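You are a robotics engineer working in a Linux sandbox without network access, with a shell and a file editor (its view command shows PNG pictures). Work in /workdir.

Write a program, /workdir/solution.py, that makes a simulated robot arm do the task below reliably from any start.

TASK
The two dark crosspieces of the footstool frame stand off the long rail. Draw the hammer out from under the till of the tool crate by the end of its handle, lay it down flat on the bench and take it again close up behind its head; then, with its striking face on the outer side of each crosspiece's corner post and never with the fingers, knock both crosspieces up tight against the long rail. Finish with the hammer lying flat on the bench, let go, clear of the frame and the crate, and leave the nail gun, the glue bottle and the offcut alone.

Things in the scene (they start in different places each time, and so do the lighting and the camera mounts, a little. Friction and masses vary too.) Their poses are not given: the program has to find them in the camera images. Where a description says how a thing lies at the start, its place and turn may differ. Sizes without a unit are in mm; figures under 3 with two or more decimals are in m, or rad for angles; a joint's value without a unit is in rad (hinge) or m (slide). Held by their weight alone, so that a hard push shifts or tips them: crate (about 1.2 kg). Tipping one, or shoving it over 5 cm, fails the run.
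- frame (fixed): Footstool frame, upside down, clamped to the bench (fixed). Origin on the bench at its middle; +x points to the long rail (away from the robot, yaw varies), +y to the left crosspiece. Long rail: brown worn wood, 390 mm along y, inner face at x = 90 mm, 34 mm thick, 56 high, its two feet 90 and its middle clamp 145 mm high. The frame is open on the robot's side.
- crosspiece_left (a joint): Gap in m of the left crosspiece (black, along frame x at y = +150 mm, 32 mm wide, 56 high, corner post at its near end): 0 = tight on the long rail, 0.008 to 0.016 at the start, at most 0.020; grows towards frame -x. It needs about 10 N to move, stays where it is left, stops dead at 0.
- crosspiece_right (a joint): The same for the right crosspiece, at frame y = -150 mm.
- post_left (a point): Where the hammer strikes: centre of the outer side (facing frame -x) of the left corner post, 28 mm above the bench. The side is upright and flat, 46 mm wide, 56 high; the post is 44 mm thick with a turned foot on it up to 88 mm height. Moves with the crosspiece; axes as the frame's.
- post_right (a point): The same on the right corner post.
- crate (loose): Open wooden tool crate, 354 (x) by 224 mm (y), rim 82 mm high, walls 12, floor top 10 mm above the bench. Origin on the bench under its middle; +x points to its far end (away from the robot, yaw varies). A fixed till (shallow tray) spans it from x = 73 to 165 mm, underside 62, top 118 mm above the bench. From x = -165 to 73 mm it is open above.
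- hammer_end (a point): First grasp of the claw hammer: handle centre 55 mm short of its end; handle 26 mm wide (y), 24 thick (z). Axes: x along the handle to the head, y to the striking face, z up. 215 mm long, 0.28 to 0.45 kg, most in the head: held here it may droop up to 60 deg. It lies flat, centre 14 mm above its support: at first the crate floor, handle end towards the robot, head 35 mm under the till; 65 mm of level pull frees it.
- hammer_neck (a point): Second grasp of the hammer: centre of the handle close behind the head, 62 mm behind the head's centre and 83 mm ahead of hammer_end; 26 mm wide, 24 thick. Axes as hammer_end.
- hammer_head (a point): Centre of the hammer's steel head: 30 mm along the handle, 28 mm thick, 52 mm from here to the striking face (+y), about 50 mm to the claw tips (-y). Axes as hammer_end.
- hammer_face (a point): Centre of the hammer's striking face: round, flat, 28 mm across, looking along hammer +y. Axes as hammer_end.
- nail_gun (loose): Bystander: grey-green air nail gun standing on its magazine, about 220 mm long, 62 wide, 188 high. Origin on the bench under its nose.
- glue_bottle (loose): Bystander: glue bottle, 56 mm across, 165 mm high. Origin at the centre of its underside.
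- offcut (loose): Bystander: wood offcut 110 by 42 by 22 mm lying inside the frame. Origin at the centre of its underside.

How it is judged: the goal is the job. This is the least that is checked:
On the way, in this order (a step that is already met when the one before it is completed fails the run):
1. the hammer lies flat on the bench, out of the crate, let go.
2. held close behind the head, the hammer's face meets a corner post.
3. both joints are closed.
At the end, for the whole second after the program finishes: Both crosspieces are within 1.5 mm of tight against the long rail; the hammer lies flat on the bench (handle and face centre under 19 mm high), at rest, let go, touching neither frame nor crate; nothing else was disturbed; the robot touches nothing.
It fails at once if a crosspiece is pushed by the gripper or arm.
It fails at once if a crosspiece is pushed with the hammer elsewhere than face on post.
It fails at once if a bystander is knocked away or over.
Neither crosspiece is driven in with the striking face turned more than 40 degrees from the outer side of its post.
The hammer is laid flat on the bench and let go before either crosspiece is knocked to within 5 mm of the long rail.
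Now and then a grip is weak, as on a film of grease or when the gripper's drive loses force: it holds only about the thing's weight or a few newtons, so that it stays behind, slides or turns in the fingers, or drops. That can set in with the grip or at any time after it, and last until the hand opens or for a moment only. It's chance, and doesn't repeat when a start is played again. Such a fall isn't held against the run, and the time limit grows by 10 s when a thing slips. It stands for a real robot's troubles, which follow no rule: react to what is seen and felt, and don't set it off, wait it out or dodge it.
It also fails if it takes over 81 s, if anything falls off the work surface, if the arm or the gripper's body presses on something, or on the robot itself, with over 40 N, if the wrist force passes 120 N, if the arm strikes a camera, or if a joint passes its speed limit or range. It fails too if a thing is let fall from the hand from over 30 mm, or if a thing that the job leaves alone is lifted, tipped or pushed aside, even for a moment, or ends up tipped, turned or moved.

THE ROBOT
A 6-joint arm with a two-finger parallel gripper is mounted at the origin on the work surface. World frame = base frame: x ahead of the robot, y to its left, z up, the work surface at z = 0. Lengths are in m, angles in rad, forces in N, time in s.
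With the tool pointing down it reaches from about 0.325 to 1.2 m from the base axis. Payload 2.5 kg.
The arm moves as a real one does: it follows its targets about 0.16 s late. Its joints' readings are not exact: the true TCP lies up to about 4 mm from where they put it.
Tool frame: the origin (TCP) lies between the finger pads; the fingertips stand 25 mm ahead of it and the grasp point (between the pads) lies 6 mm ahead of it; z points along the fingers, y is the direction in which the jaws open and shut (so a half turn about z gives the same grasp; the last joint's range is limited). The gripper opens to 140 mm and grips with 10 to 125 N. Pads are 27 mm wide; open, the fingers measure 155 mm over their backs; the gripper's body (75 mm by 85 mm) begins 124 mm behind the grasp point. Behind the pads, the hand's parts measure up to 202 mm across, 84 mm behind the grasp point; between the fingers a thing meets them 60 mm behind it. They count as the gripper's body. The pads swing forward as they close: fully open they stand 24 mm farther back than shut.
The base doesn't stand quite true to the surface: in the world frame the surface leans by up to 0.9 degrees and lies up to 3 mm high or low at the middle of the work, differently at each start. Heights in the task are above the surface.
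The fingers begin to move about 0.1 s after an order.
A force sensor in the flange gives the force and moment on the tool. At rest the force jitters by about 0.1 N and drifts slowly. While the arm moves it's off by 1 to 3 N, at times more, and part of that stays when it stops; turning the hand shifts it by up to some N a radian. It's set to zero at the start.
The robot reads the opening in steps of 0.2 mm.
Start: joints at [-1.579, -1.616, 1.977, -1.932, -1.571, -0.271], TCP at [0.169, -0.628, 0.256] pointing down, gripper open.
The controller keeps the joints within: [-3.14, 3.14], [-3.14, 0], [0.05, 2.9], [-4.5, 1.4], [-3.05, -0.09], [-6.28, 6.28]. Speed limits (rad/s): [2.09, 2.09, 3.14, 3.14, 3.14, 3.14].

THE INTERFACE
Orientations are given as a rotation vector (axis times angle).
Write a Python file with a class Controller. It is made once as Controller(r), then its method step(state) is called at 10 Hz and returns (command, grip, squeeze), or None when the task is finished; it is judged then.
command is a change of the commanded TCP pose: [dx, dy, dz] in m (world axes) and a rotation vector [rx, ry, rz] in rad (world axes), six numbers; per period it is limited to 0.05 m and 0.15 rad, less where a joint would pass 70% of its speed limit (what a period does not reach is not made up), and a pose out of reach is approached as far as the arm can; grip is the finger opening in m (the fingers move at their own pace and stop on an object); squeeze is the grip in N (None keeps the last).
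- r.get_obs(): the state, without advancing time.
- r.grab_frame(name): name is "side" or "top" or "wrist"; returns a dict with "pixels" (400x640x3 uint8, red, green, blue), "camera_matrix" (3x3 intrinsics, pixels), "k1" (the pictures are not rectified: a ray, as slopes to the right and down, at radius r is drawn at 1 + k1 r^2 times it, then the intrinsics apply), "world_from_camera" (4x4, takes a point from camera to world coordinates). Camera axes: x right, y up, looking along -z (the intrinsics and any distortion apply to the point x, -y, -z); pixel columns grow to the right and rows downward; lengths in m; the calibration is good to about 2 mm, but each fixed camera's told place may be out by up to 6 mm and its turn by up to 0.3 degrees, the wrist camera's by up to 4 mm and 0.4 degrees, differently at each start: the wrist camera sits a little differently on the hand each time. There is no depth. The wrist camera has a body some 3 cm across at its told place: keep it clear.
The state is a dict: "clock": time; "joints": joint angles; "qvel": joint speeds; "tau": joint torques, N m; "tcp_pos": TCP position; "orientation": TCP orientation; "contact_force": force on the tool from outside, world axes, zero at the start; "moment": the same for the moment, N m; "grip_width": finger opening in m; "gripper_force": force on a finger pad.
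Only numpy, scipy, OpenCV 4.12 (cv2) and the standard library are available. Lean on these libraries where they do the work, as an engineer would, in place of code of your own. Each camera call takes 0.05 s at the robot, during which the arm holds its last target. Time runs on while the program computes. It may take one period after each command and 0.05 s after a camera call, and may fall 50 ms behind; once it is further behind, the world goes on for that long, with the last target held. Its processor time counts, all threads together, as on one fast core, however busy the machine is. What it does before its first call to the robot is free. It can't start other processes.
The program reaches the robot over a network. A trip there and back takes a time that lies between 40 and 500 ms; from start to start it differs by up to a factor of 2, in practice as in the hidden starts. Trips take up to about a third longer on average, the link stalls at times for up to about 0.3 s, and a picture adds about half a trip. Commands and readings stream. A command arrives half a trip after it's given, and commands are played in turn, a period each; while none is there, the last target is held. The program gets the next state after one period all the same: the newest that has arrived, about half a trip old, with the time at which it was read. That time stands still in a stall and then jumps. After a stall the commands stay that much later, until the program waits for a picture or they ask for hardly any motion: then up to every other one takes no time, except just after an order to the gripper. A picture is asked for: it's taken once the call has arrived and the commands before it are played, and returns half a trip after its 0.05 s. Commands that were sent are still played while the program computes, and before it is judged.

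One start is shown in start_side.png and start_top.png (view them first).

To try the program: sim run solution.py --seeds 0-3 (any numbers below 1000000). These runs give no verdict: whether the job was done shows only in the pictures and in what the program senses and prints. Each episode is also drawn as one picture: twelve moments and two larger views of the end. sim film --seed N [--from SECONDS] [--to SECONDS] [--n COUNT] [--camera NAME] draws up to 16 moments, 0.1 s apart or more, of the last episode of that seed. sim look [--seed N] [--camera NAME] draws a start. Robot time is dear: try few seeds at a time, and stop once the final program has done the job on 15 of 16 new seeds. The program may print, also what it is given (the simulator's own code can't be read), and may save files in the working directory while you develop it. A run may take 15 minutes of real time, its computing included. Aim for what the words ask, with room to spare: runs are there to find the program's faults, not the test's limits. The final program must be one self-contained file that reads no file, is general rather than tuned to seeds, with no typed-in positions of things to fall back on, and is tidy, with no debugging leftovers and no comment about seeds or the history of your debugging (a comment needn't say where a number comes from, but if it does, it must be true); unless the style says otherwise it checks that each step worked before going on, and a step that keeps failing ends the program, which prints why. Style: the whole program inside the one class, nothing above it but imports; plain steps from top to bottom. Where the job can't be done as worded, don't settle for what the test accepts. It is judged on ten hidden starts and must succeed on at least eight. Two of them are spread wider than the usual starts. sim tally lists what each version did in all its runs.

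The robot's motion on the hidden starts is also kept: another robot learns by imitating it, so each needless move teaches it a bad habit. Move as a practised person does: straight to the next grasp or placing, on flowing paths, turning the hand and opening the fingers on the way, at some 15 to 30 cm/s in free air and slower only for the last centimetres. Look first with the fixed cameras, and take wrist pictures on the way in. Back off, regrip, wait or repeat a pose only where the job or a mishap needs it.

View /workdir/start_side.png

View /workdir/start_top.png

```bash
cd /workdir; ls -la; sim --help; nproc; python3 -c "import cv2,scipy,numpy;print(cv2.__version__,scipy.__version__,numpy.__version__)"; python3 -c "import matplotlib"
```

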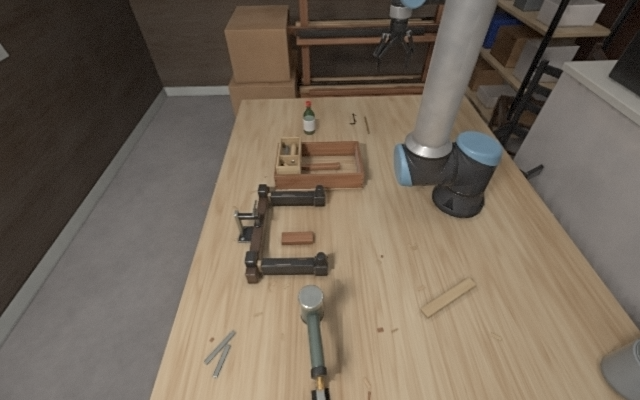

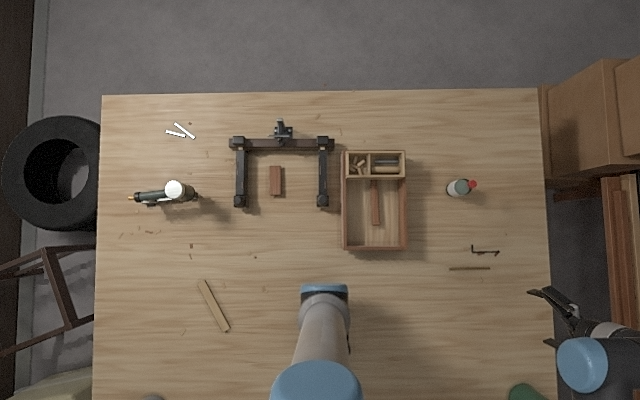

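```text
total 664
drwxr-xr-x  3 agent agent   4096 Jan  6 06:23 .
drwxr-xr-x 23 root  root    4096 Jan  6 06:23 ..
drwxr-xr-x  2 agent agent   4096 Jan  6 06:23 pics
-rw-r--r--  1 agent agent 322382 Jan  1  1970 start_side.png
-rw-r--r--  1 agent agent 340724 Jan  1  1970 start_top.png
usage: sim [-h] {run,look,film,tally} ...

positional arguments:
  {run,look,film,tally}

options:
  -h, --help            show this help message and exit
4
4.12.0 1.16.1 2.3.5
Traceback (most recent call last):
  File "<string>", line 1, in <module>
    import matplotlib
ModuleNotFoundError: No module named 'matplotlib'
```

```bash
cd /workdir; for c in run look film tally; do sim $c --help; done; ls pics; sim look --seed 1; sim look --seed 2 --camera wrist
```

```text
usage: sim run [-h] [--seeds SEEDS] [--film] program

positional arguments:
  program

options:
  -h, --help     show this help message and exit
  --seeds SEEDS
  --film
usage: sim look [-h] [--seed SEED] [--camera CAMERA]

options:
  -h, --help       show this help message and exit
  --seed SEED
  --camera CAMERA
usage: sim film [-h] [--seed SEED] [--from START] [--to STOP] [--n N]
                [--camera CAMERA]

options:
  -h, --help       show this help message and exit
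  --seed SEED
  --from START
  --to STOP
  --n N
  --camera CAMERA
usage: sim tally [-h] [program]

positional arguments:
  program

options:
  -h, --help  show this help message and exit
picture: /workdir/pics/look_1.png
picture: /workdir/pics/look_2.png
```

View /workdir/pics/look_1.png

View /workdir/pics/look_2.png

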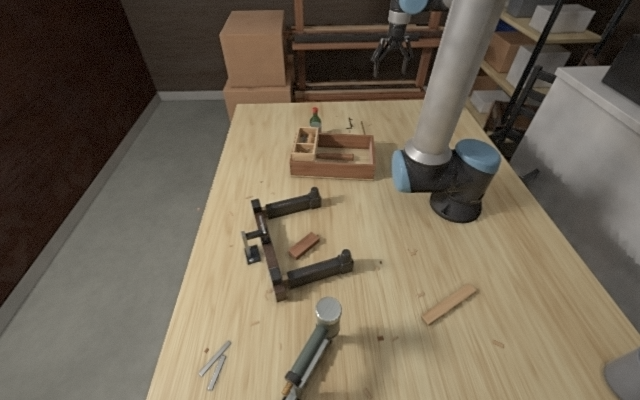

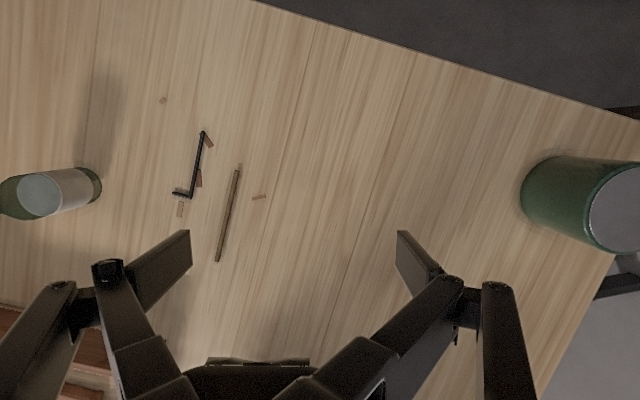

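```bash
cd /workdir; mkdir -p data dev; cat > dev/grab.py <<'E'
import numpy as np, pickle, time, os
class Controller:
    def __init__(s,r):
        s.r=r
    def step(s,st):
        d={'st':st}
        for n in ('top','side','wrist'):
            d[n]=s.r.grab_frame(n)
            print(n,s.r.get_obs()['clock'])
        k=len([f for f in os.listdir('/workdir/data') if f.startswith('g')])
        import hashlib
        h=hashlib.md5(d['top']['world_from_camera'].tobytes()).hexdigest()[:6]
        pickle.dump(d,open('/workdir/data/g_%s.pkl'%h,'wb'))
        print('saved',h)
        if k==0:
            print(st)
            for n in ('top','side','wrist'): print({a:b for a,b in d[n].items() if a!='pixels'})
        return None
E
time sim run dev/grab.py --seeds 0-3; ls data pics
```

```text
seed 0: ran (1.81 s)
  peaks (forces smoothed over 0.04 s; joint_speed as a share of its limit): {'wrist_N': 0.03, 'joint_speed': 0.0}
  printed:
    top 0.1333
    side 0.3083
    wrist 0.4667
    saved e1eaed
seed 1: ran (1.79 s)
  peaks (forces smoothed over 0.04 s; joint_speed as a share of its limit): {'wrist_N': 0.06, 'joint_speed': 0.0}
  printed:
    top 0.1333
    side 0.3
    wrist 0.4583
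    saved c9861e
seed 2: ran (1.7 s)
  peaks (forces smoothed over 0.04 s; joint_speed as a share of its limit): {'wrist_N': 0.04, 'joint_speed': 0.0}
  printed:
    top 0.1083
    side 0.2417
    wrist 0.375
    saved ace2a3
    {'clock': 0.0, 'joints': array([-1.57897986, -1.61629327,  1.97741085, -1.93189719, -1.57080957,
           -0.27098311]), 'qvel': array([-6.84203814e-05, -3.27685092e-04,  3.48634600e-04,  5.94519035e-04,
           -1.99630503e-05, -6.41838276e-04]), 'tau': array([-4.04263356e-01, -3.99033598e+01, -4.48046894e+01, -4.31739723e+00,
           -5.23813556e-04, -3.32795326e-02]), 'tcp_pos': array([ 0.16886456, -0.62768925,  0.25620196]), 'orientation': array([-2.49334487e+00,  1.91123049e+00,  3.24214915e-05]), 'contact_force': array([0., 0., 0.]), 'moment': array([-7.20998743e-05,  6.82329797e-04,  5.14540432e-04]), 'gripper_force': 0.0, 'grip_width': 0.140056}
    {'camera_matrix': array([[322.56736975,   0.        , 319.12220441],
           [  0.        , 322.56736975, 204.16681635],
           [  0.        ,   0.        ,   1.        ]]), 'k1': -0.01108577181565205, 'world_from_camera': array([[ 2.45324158e-03,  9.96602289e-01, -8.23277497e-02,
             4.37283322e-01],
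           [-9.99151050e-01, -9.42798619e-04, -4.11860421e-02,
            -2.96277125e-02],
           [-4.11237223e-02,  8.23588969e-02,  9.95753911e-01,
             1.18292186e+00],
           [ 0.00000000e+00,  0.00000000e+00,  0.00000000e+00,
             1.00000000e+00]])}
    {'camera_matrix': array([[306.72051841,   0.        , 319.19867443],
           [  0.        , 306.72051841, 196.566749  ],
           [  0.        ,   0.        ,   1.        ]]), 'k1': 0.013701400088538061, 'world_from_camera': array([[-9.99919507e-01,  1.26851963e-02,  2.54137969e-04,
             5.39733039e-01],
           [-8.88389045e-03, -7.14298545e-01,  6.99784728e-01,
             8.05972078e-01],
           [ 9.05843699e-03,  6.99726143e-01,  7.14353743e-01,
             8.83258214e-01],
           [ 0.00000000e+00,  0.00000000e+00,  0.00000000e+00,
             1.00000000e+00]])}
    {'camera_matrix': array([[308.58182362,   0.        , 319.50133957],
           [  0.        , 308.58182362, 203.36310938],
           [  0.        ,   0.        ,   1.        ]]), 'k1': -0.002434260665582196, 'world_from_camera': array([[-9.65502364e-01,  2.53885574e-01,  5.78558526e-02,
             1.70797823e-01],
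           [-2.60393824e-01, -9.41786095e-01, -2.12682883e-01,
            -7.03156802e-01],
           [ 4.90721807e-04, -2.20411133e-01,  9.75406936e-01,
             4.55184185e-01],
           [ 0.00000000e+00,  0.00000000e+00,  0.00000000e+00,
             1.00000000e+00]])}
seed 3: ran (1.77 s)
  peaks (forces smoothed over 0.04 s; joint_speed as a share of its limit): {'wrist_N': 0.03, 'joint_speed': 0.0}
  printed:
    top 0.125
    side 0.275
    wrist 0.4417
    saved a065e1
4 run
data:
g_a065e1.pkl
g_ace2a3.pkl
g_c9861e.pkl
g_e1eaed.pkl

pics:
look_1.png
look_2.png

real	0m9.821s
user	0m0.055s
sys	0m0.016s
```

```bash
cd /workdir; sim run dev/grab.py --seeds 4-19 | grep -E "seed|saved|top" | paste - - - > /tmp/map.txt; cat /tmp/map.txt
python3 - <<'E'
import re,os
m={0:'e1eaed',1:'c9861e',2:'ace2a3',3:'a065e1'}
for l in open('/tmp/map.txt'):
    g=re.search(r'seed (\d+).*saved (\w+)',l)
    if g: m[int(g[1])]=g[2]
for k,h in m.items(): os.rename(f'/workdir/data/g_{h}.pkl',f'/workdir/data/s{k}.pkl')
import pickle,numpy as np,cv2
ims=[pickle.load(open(f'/workdir/data/s{k}.pkl','rb'))['top']['pixels'][60:330,80:560,::-1] for k in range(20)]
cv2.imwrite('/workdir/pics/m.png',np.vstack([np.hstack(ims[i*4:i*4+4]) for i in range(5)]))
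E
```

View /workdir/pics/m.png

```text
seed 4: ran (1.77 s)	    top 0.125	    saved 7752a8
seed 5: ran (1.77 s)	    top 0.125	    saved e371b1
seed 6: ran (1.84 s)	    top 0.1333	    saved 15a1c6
seed 7: ran (1.72 s)	    top 0.1083	    saved 438f83
seed 8: ran (1.73 s)	    top 0.1083	    saved d558fd
seed 9: ran (1.68 s)	    top 0.1	    saved aadb12
seed 10: ran (1.72 s)	    top 0.1083	    saved 95bf72
seed 11: ran (1.78 s)	    top 0.125	    saved 982a7c
seed 12: ran (1.82 s)	    top 0.1333	    saved 637053
seed 13: ran (1.72 s)	    top 0.1167	    saved 950e08
seed 14: ran (1.81 s)	    top 0.1333	    saved fa762f
seed 15: ran (1.77 s)	    top 0.125	    saved 34e250
seed 16: ran (1.82 s)	    top 0.1333	    saved ebb8a4
seed 17: ran (1.7 s)	    top 0.1083	    saved b93cac
seed 18: ran (1.75 s)	    top 0.1167	    saved d4e4c4
seed 19: ran (1.82 s)	    top 0.125	    saved 0c3f40
```

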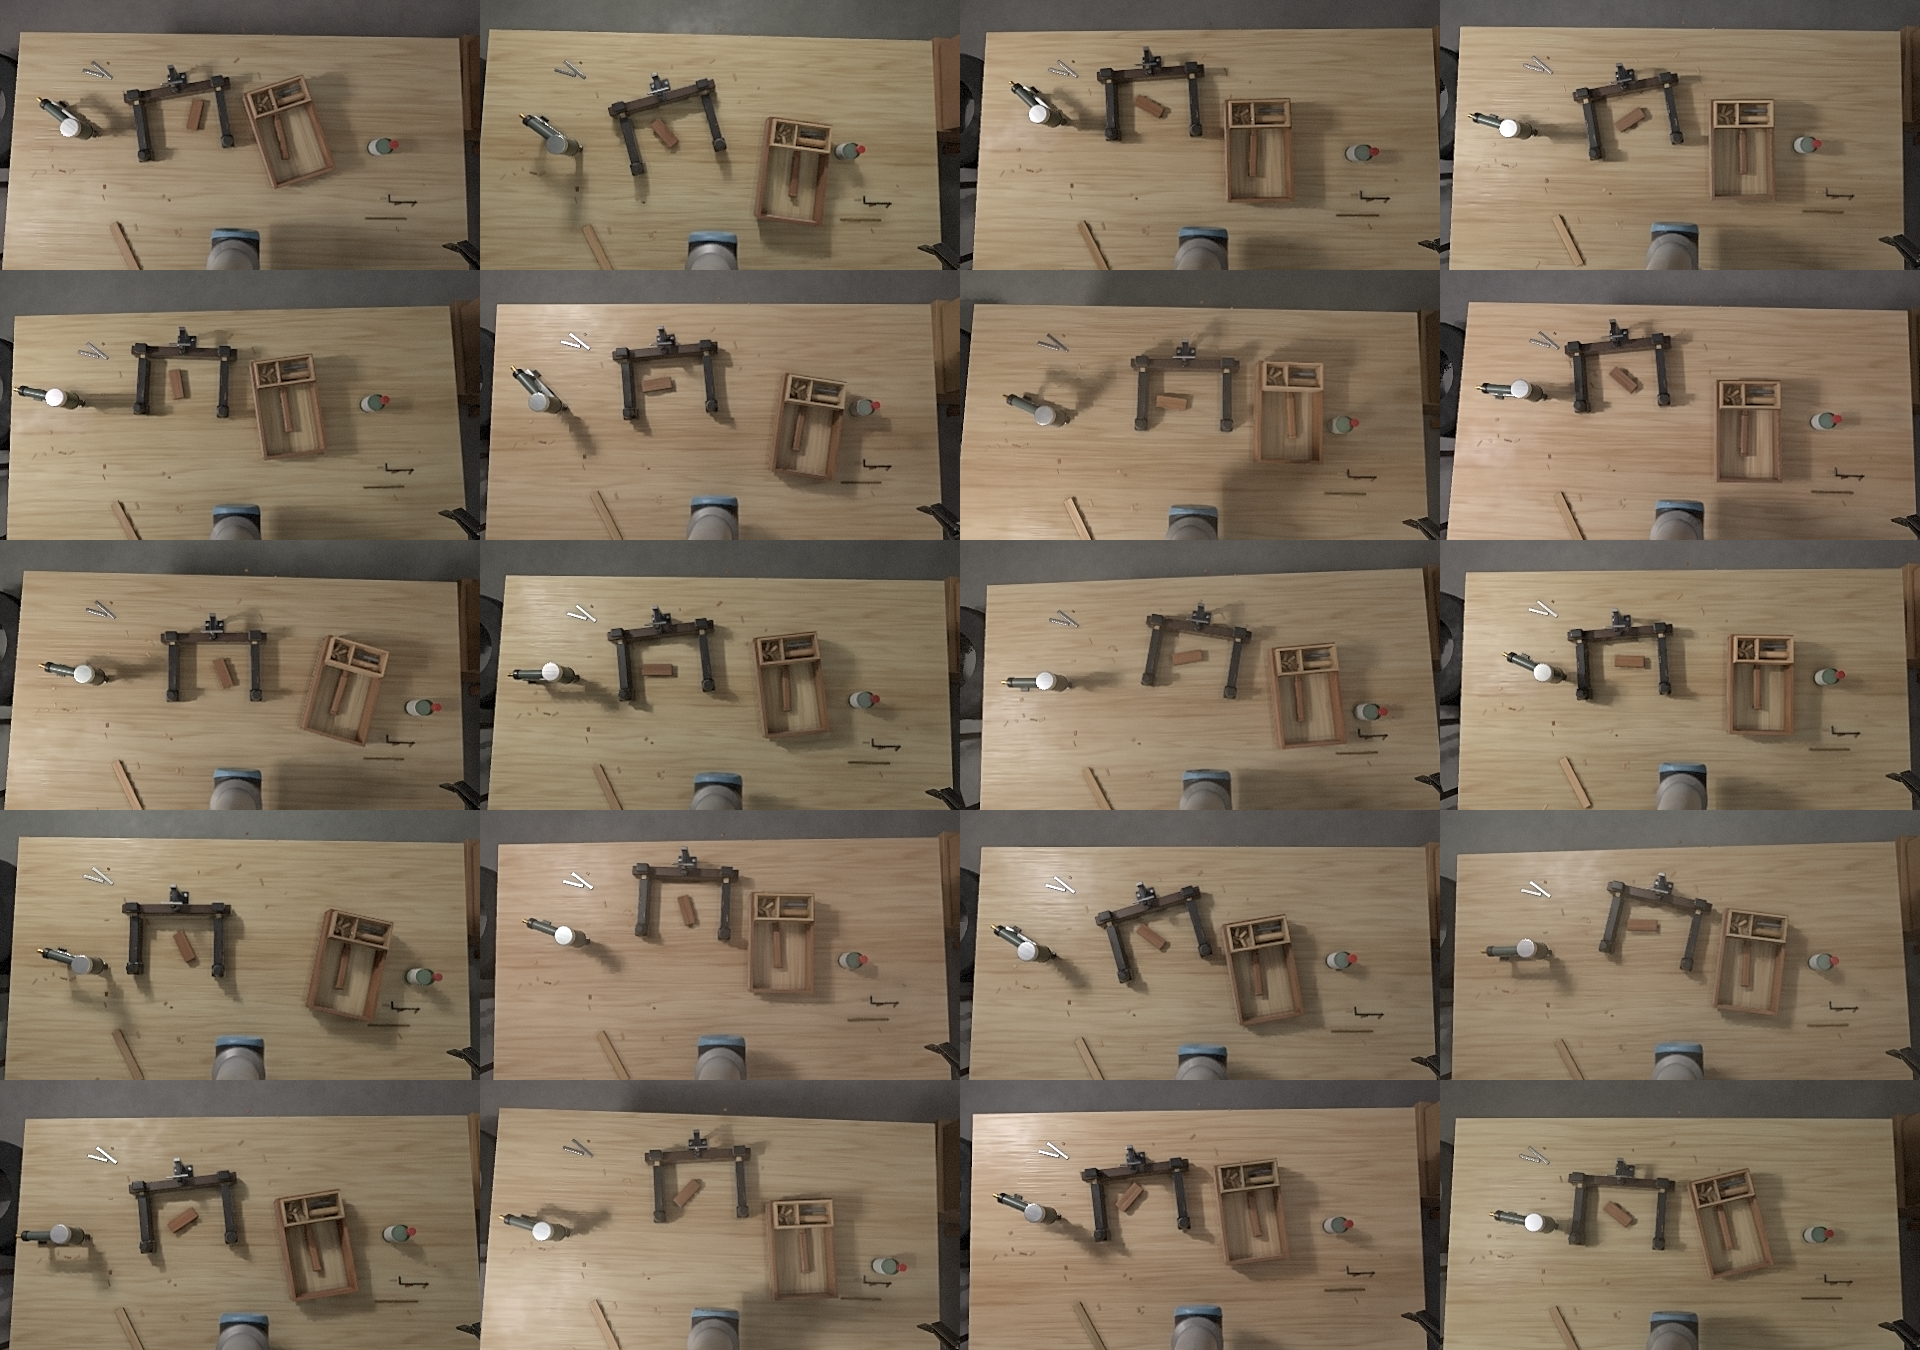

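```bash
cd /workdir; cat > dev/u.py <<'E'
import numpy as np, cv2, pickle
def load(k): return pickle.load(open(f'/workdir/data/s{k}.pkl','rb'))
def proj(f,P):
    T=f['world_from_camera'];K=f['camera_matrix']
    c=(P-T[:3,3])@T[:3,:3]
    x=c[...,0]/-c[...,2];y=c[...,1]/c[...,2]
    d=1+f['k1']*(x*x+y*y)
    return np.stack([K[0,0]*x*d+K[0,2],K[1,1]*y*d+K[1,2]],-1)
def ortho(f,z,x0,x1,y0,y1,res):
    xs=np.arange(x1,x0,-res);ys=np.arange(y1,y0,-res)
    X,Y=np.meshgrid(xs,ys,indexing='ij')
    uv=proj(f,np.stack([X,Y,np.full_like(X,z)],-1)).astype(np.float32)
    return cv2.remap(f['pixels'],uv[...,0],uv[...,1],cv2.INTER_CUBIC)
E
python3 - <<'E'
import sys;sys.path.insert(0,'/workdir/dev')
from u import *
d=load(0)
a=ortho(d['top'],0.03,0.1,1.0,-0.7,0.7,0.001).copy()
for x in np.arange(.1,1,.1): cv2.line(a,(0,int((1-x)*1000)),(15,int((1-x)*1000)),(255,0,0));cv2.putText(a,'%.1f'%x,(18,int((1-x)*1000)),0,.4,(255,0,0))
for y in np.arange(-.6,.7,.1): cv2.putText(a,'|%.1f'%y,(int((.7-y)*1000),12),0,.4,(255,0,0))
cv2.imwrite('/workdir/pics/m.png',a[...,::-1])
cv2.imwrite('/workdir/pics/m2.png',cv2.resize(d['side']['pixels'][100:340,200:420,::-1],None,fx=4,fy=4,interpolation=cv2.INTER_CUBIC))
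E
```

View /workdir/pics/m.png

View /workdir/pics/m2.png

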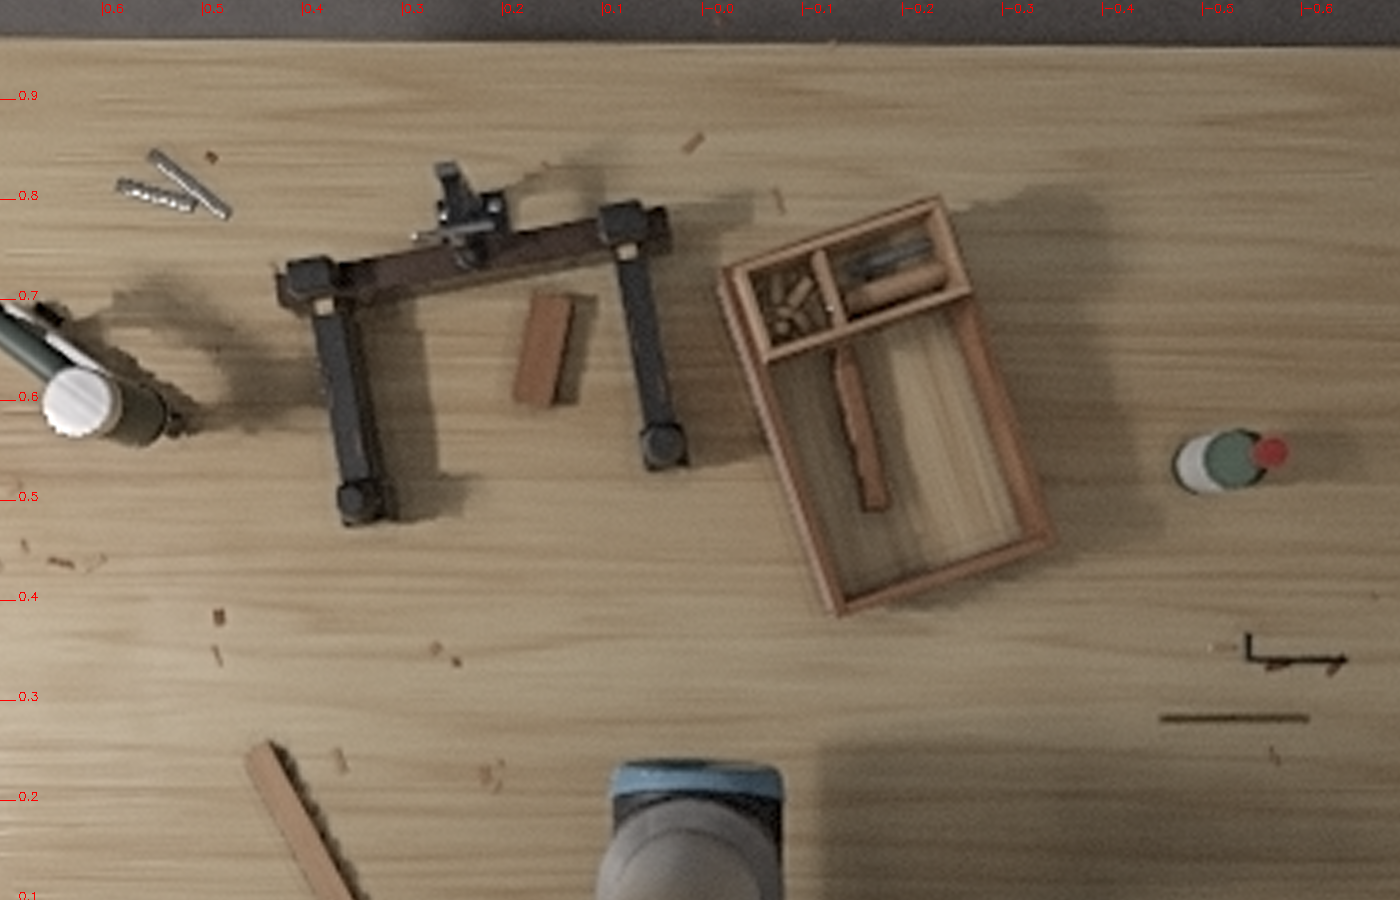

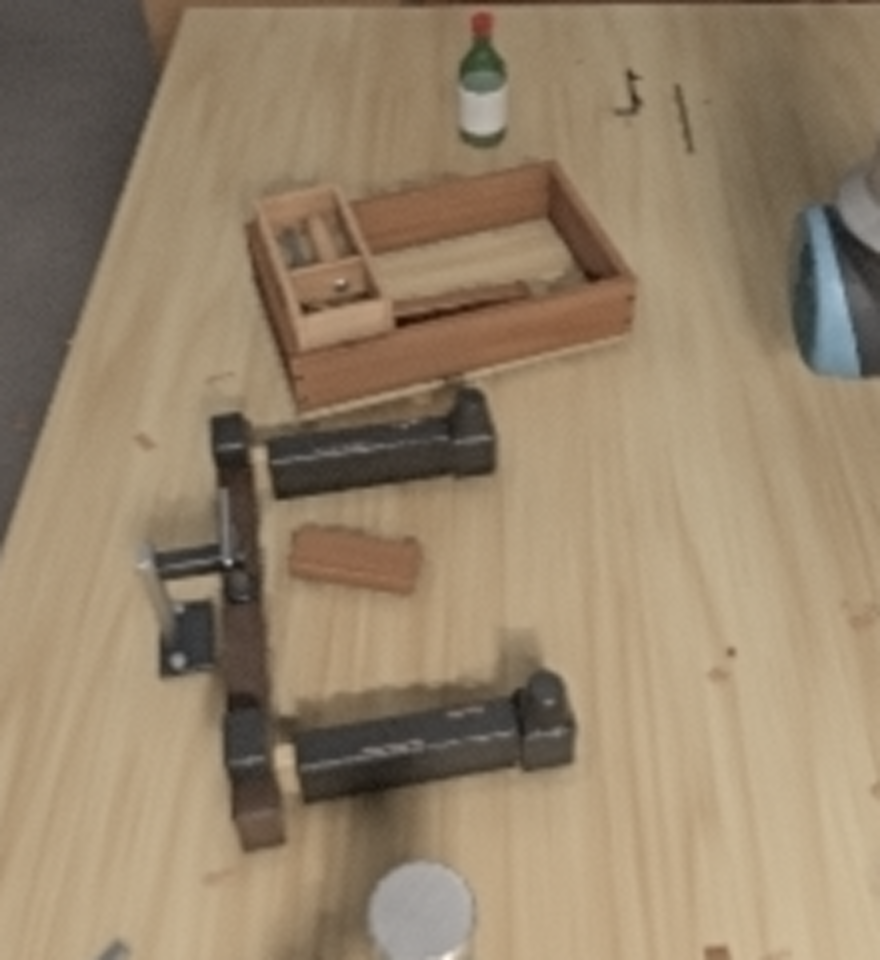

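```bash
cd /workdir; python3 - <<'E'
import sys;sys.path.insert(0,'/workdir/dev')
from u import *
rows=[]
for k in (0,1,7,13,18):
    d=load(k)
    a=ortho(d['top'],0.06,0.25,0.95,-0.65,0.65,0.002).astype(np.float32)
    b=np.median(a.reshape(-1,3),0); print(b, d['top']['world_from_camera'][:3,3],d['side']['world_from_camera'][:3,3])
    from scipy.spatial.transform import Rotation as R
    Rt=R.from_rotvec(d['st']['orientation']).as_matrix(); T=d['wrist']['world_from_camera']
    print('  ',Rt.T@(T[:3,3]-d['st']['tcp_pos']), R.from_matrix(Rt.T@T[:3,:3]).as_euler('zyx',True), d['st']['tcp_pos'],d['wrist']['camera_matrix'][0])
    L=np.log(a+8)-np.log(b+8)
    red=L[...,0]-L[...,1]; dark=-L.mean(2)
    g=lambda x:np.repeat(np.clip(x*255,0,255)[...,None],3,2)
    rows.append(np.hstack([a[...,::-1],g(red*3+.2),g(dark/1.3+.1)]).astype(np.uint8))
cv2.imwrite('pics/m.png',np.vstack(rows))
E
```

View /workdir/pics/m.png

```text
[135. 119.  96.] [ 0.44355253 -0.01937506  1.20347089] [0.54080774 0.799452   0.88084577]
   [ 0.07338766  0.01772311 -0.19897046] [-89.96381457  12.73228788 179.96382837] [ 0.16884864 -0.62768784  0.25620324] [308.58182362   0.         319.50133957]
[148. 132. 103.] [0.45729098 0.01232031 1.18372837] [0.56782094 0.80492486 0.86618507]
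   [ 0.07337681  0.01772795 -0.19896843] [-89.96252257  12.73341315 179.96363486] [ 0.16885809 -0.62770079  0.25620922] [308.58182362   0.         319.50133957]
[151. 127. 103.] [ 0.41908524 -0.02396134  1.19164912] [0.52709604 0.79024045 0.8763404 ]
   [ 0.0733762   0.01772242 -0.19896884] [-89.9631733   12.73432041 179.96384787] [ 0.16885304 -0.62770851  0.25621167] [308.58182362   0.         319.50133957]
[149. 126. 104.] [ 0.47724483 -0.0037473   1.21256967] [0.57154042 0.80394778 0.88027315]
   [ 0.07338024  0.01773544 -0.19897959] [-89.9636243   12.73233921 179.96354151] [ 0.16886165 -0.6276885   0.25620628] [308.58182362   0.         319.50133957]
[143. 120.  97.] [ 0.45846426 -0.00643701  1.20217267] [0.53190544 0.8104271  0.85583071]
   [ 0.07336796  0.01773539 -0.19895487] [-89.96343067  12.73482677 179.96509275] [ 0.16886111 -0.62770632  0.25622264] [308.58182362   0.         319.50133957]
```

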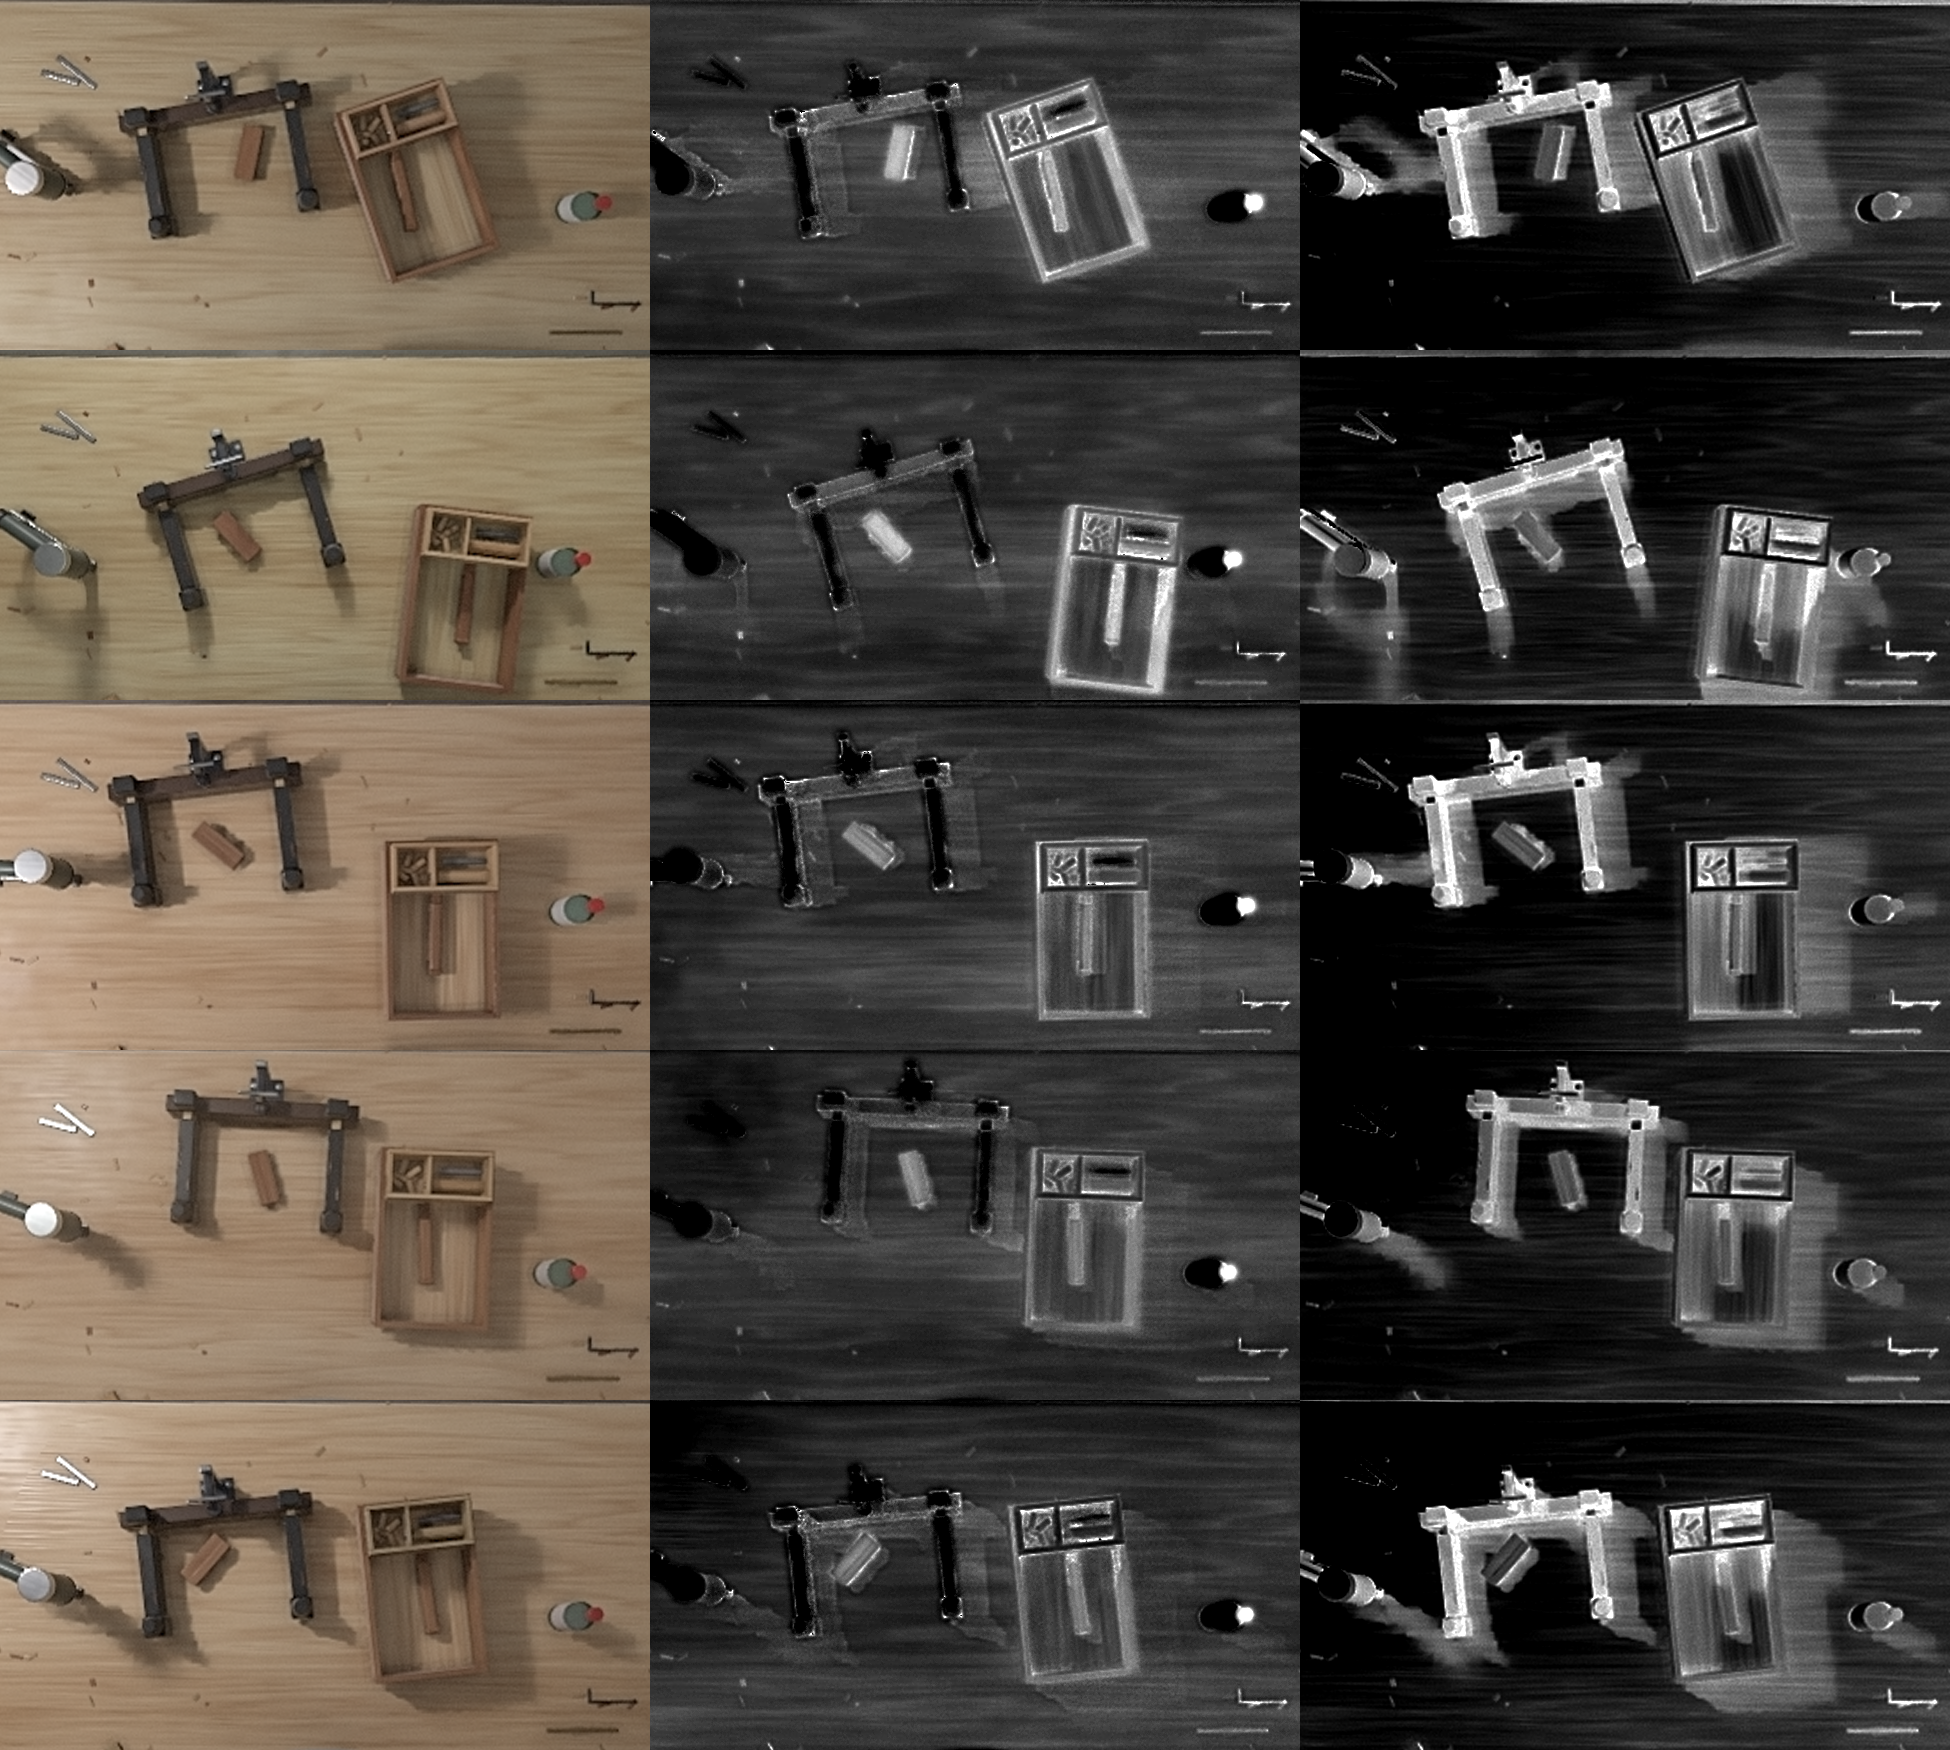

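```bash
cd /workdir; cat > dev/ex.py <<'E'
import numpy as np, pickle
from scipy.spatial.transform import Rotation as R
class Controller:
    def __init__(s,r):
        s.r=r; s.g=None; s.log=[]; s.pics={}
    def step(s,st):
        s.st=st
        if s.g is None:
            s.p=st['tcp_pos'].copy(); s.R=R.from_rotvec(st['orientation']); s.w=.14; s.sq=125; s.g=s.run()
            m=s.R.as_matrix(); s.yaw=np.arctan2(m[1,0],m[0,0])
        c=next(s.g,None)
        s.log.append(dict(st,cmd=s.p.copy()))
        if c is None: pickle.dump((s.log,s.pics),open('/workdir/data/ex.pkl','wb'))
        return c
    def to(s,p,yaw):
        Rn=R.from_euler('xz',[np.pi,yaw])
        c=np.r_[p-s.p,(Rn*s.R.inv()).as_rotvec()]; s.p=np.array(p,float); s.R=Rn; s.yaw=yaw
        return c,s.w,s.sq
    def mv(s,p,yaw,T):
        p0=s.p.copy();y0=s.yaw;n=int(T*10)
        for i in range(1,n+1):
            u=i/n;u=u*u*(3-2*u)
            yield s.to(p0+(np.array(p)-p0)*u,y0+(yaw-y0)*u)
    def wait(s,n):
        for i in range(n): yield s.to(s.p,s.yaw)
    def pic(s,name,cams=('wrist',)):
        for c in cams: s.pics[name+'_'+c]=dict(s.r.grab_frame(c),st=s.r.get_obs())
    def run(s):
        a=np.radians(11.5); h=np.array([np.cos(a),np.sin(a),0]); Z=np.array([0,0,1.]); g=np.array([.544,-.162,0])
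        s.w=.07
        yield from s.mv(g+Z*.2-h*.06,a,2.5); s.pic('a')
        yield from s.mv(g+Z*.12-h*.02,a,.8); s.pic('b')
        yield from s.mv(g+Z*.05,a,1); yield from s.wait(3); s.pic('c')
        s.w=.045; yield from s.wait(5)
        f0=s.st['contact_force'][2]
        while s.st['contact_force'][2]-f0<6 and s.p[2]>.015: yield s.to(s.p-Z*.0008,a)
        yield from s.wait(5); z=s.p[2]+.008; print('z',z)
        yield from s.mv(g+Z*z,a,.5)
        s.w=0; yield from s.wait(10); s.pic('d')
        yield from s.mv(g+Z*(z+.003)-h*.062,a,1); yield from s.wait(3); s.pic('e',('wrist','side','top'))
        yield from s.mv(g+Z*.25-h*.055,a,1.5); yield from s.wait(5); s.pic('f',('wrist','side','top'))
        b=np.radians(10.5-90); h=np.array([np.cos(b),np.sin(b),0]); g=np.array([.40,.26,0])
        yield from s.mv(g+Z*.2,b,2); s.pic('g',('wrist','side','top'))
        yield from s.mv(g+Z*(z+.005),b,2.5); yield from s.wait(3); s.pic('h',('wrist','side'))
        f0=s.st['contact_force'][2]
        while s.st['contact_force'][2]-f0<10 and s.p[2]>.015: yield s.to(s.p-Z*.001,b)
        yield from s.wait(3)
        s.w=.06; yield from s.wait(6); s.pic('i')
        z=s.p[2]
        yield from s.mv(g+Z*.12+h*.083,b,1); s.pic('j',('wrist','side','top'))
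        yield from s.mv(g+Z*(z+.003)+h*.083,b,1); yield from s.wait(3)
        s.w=0; yield from s.wait(10); s.pic('k')
        n=np.array([-h[1],h[0],0]); post=np.array([.497,.342,0])-n*.022
        q=post-n*(.052+.025)-h*.062
        yield from s.mv(s.p+Z*.014,b,.5)
        q[2]=s.p[2]
        yield from s.mv(q,b,1.2); yield from s.wait(3); s.pic('l',('wrist','side','top'))
        f0=s.st['contact_force']
        for i in range(40):
            if (f0-s.st['contact_force'])@n>25: break
            yield s.to(s.p+n*.0015,b)
        yield from s.wait(5); s.pic('m',('wrist','side','top'))
        yield from s.mv(q,b,.6); s.pic('n',('wrist','side','top'))
E
sim run dev/ex.py --seeds 0; python3 - <<'E'
import pickle,numpy as np,cv2
np.set_printoptions(precision=2,suppress=True,linewidth=200)
log,pics=pickle.load(open('/workdir/data/ex.pkl','rb'))
for l in log: print('%.2f'%l['clock'],(l['cmd']*1e3).round(1),(l['tcp_pos']*1e3).round(1),l['contact_force'].round(1),l['moment'],'%.1f %.0f'%(l['grip_width']*1e3,l['gripper_force']))
ims=[cv2.putText(v['pixels'][...,::-1].copy(),k,(5,20),0,.7,(0,0,255),2) for k,v in pics.items() if 'wrist' in k]
ims+=[ims[0]*0]*(-len(ims)%3)
cv2.imwrite('/workdir/pics/m.png',np.vstack([np.hstack(ims[i:i+3]) for i in range(0,len(ims),3)]))
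E
```

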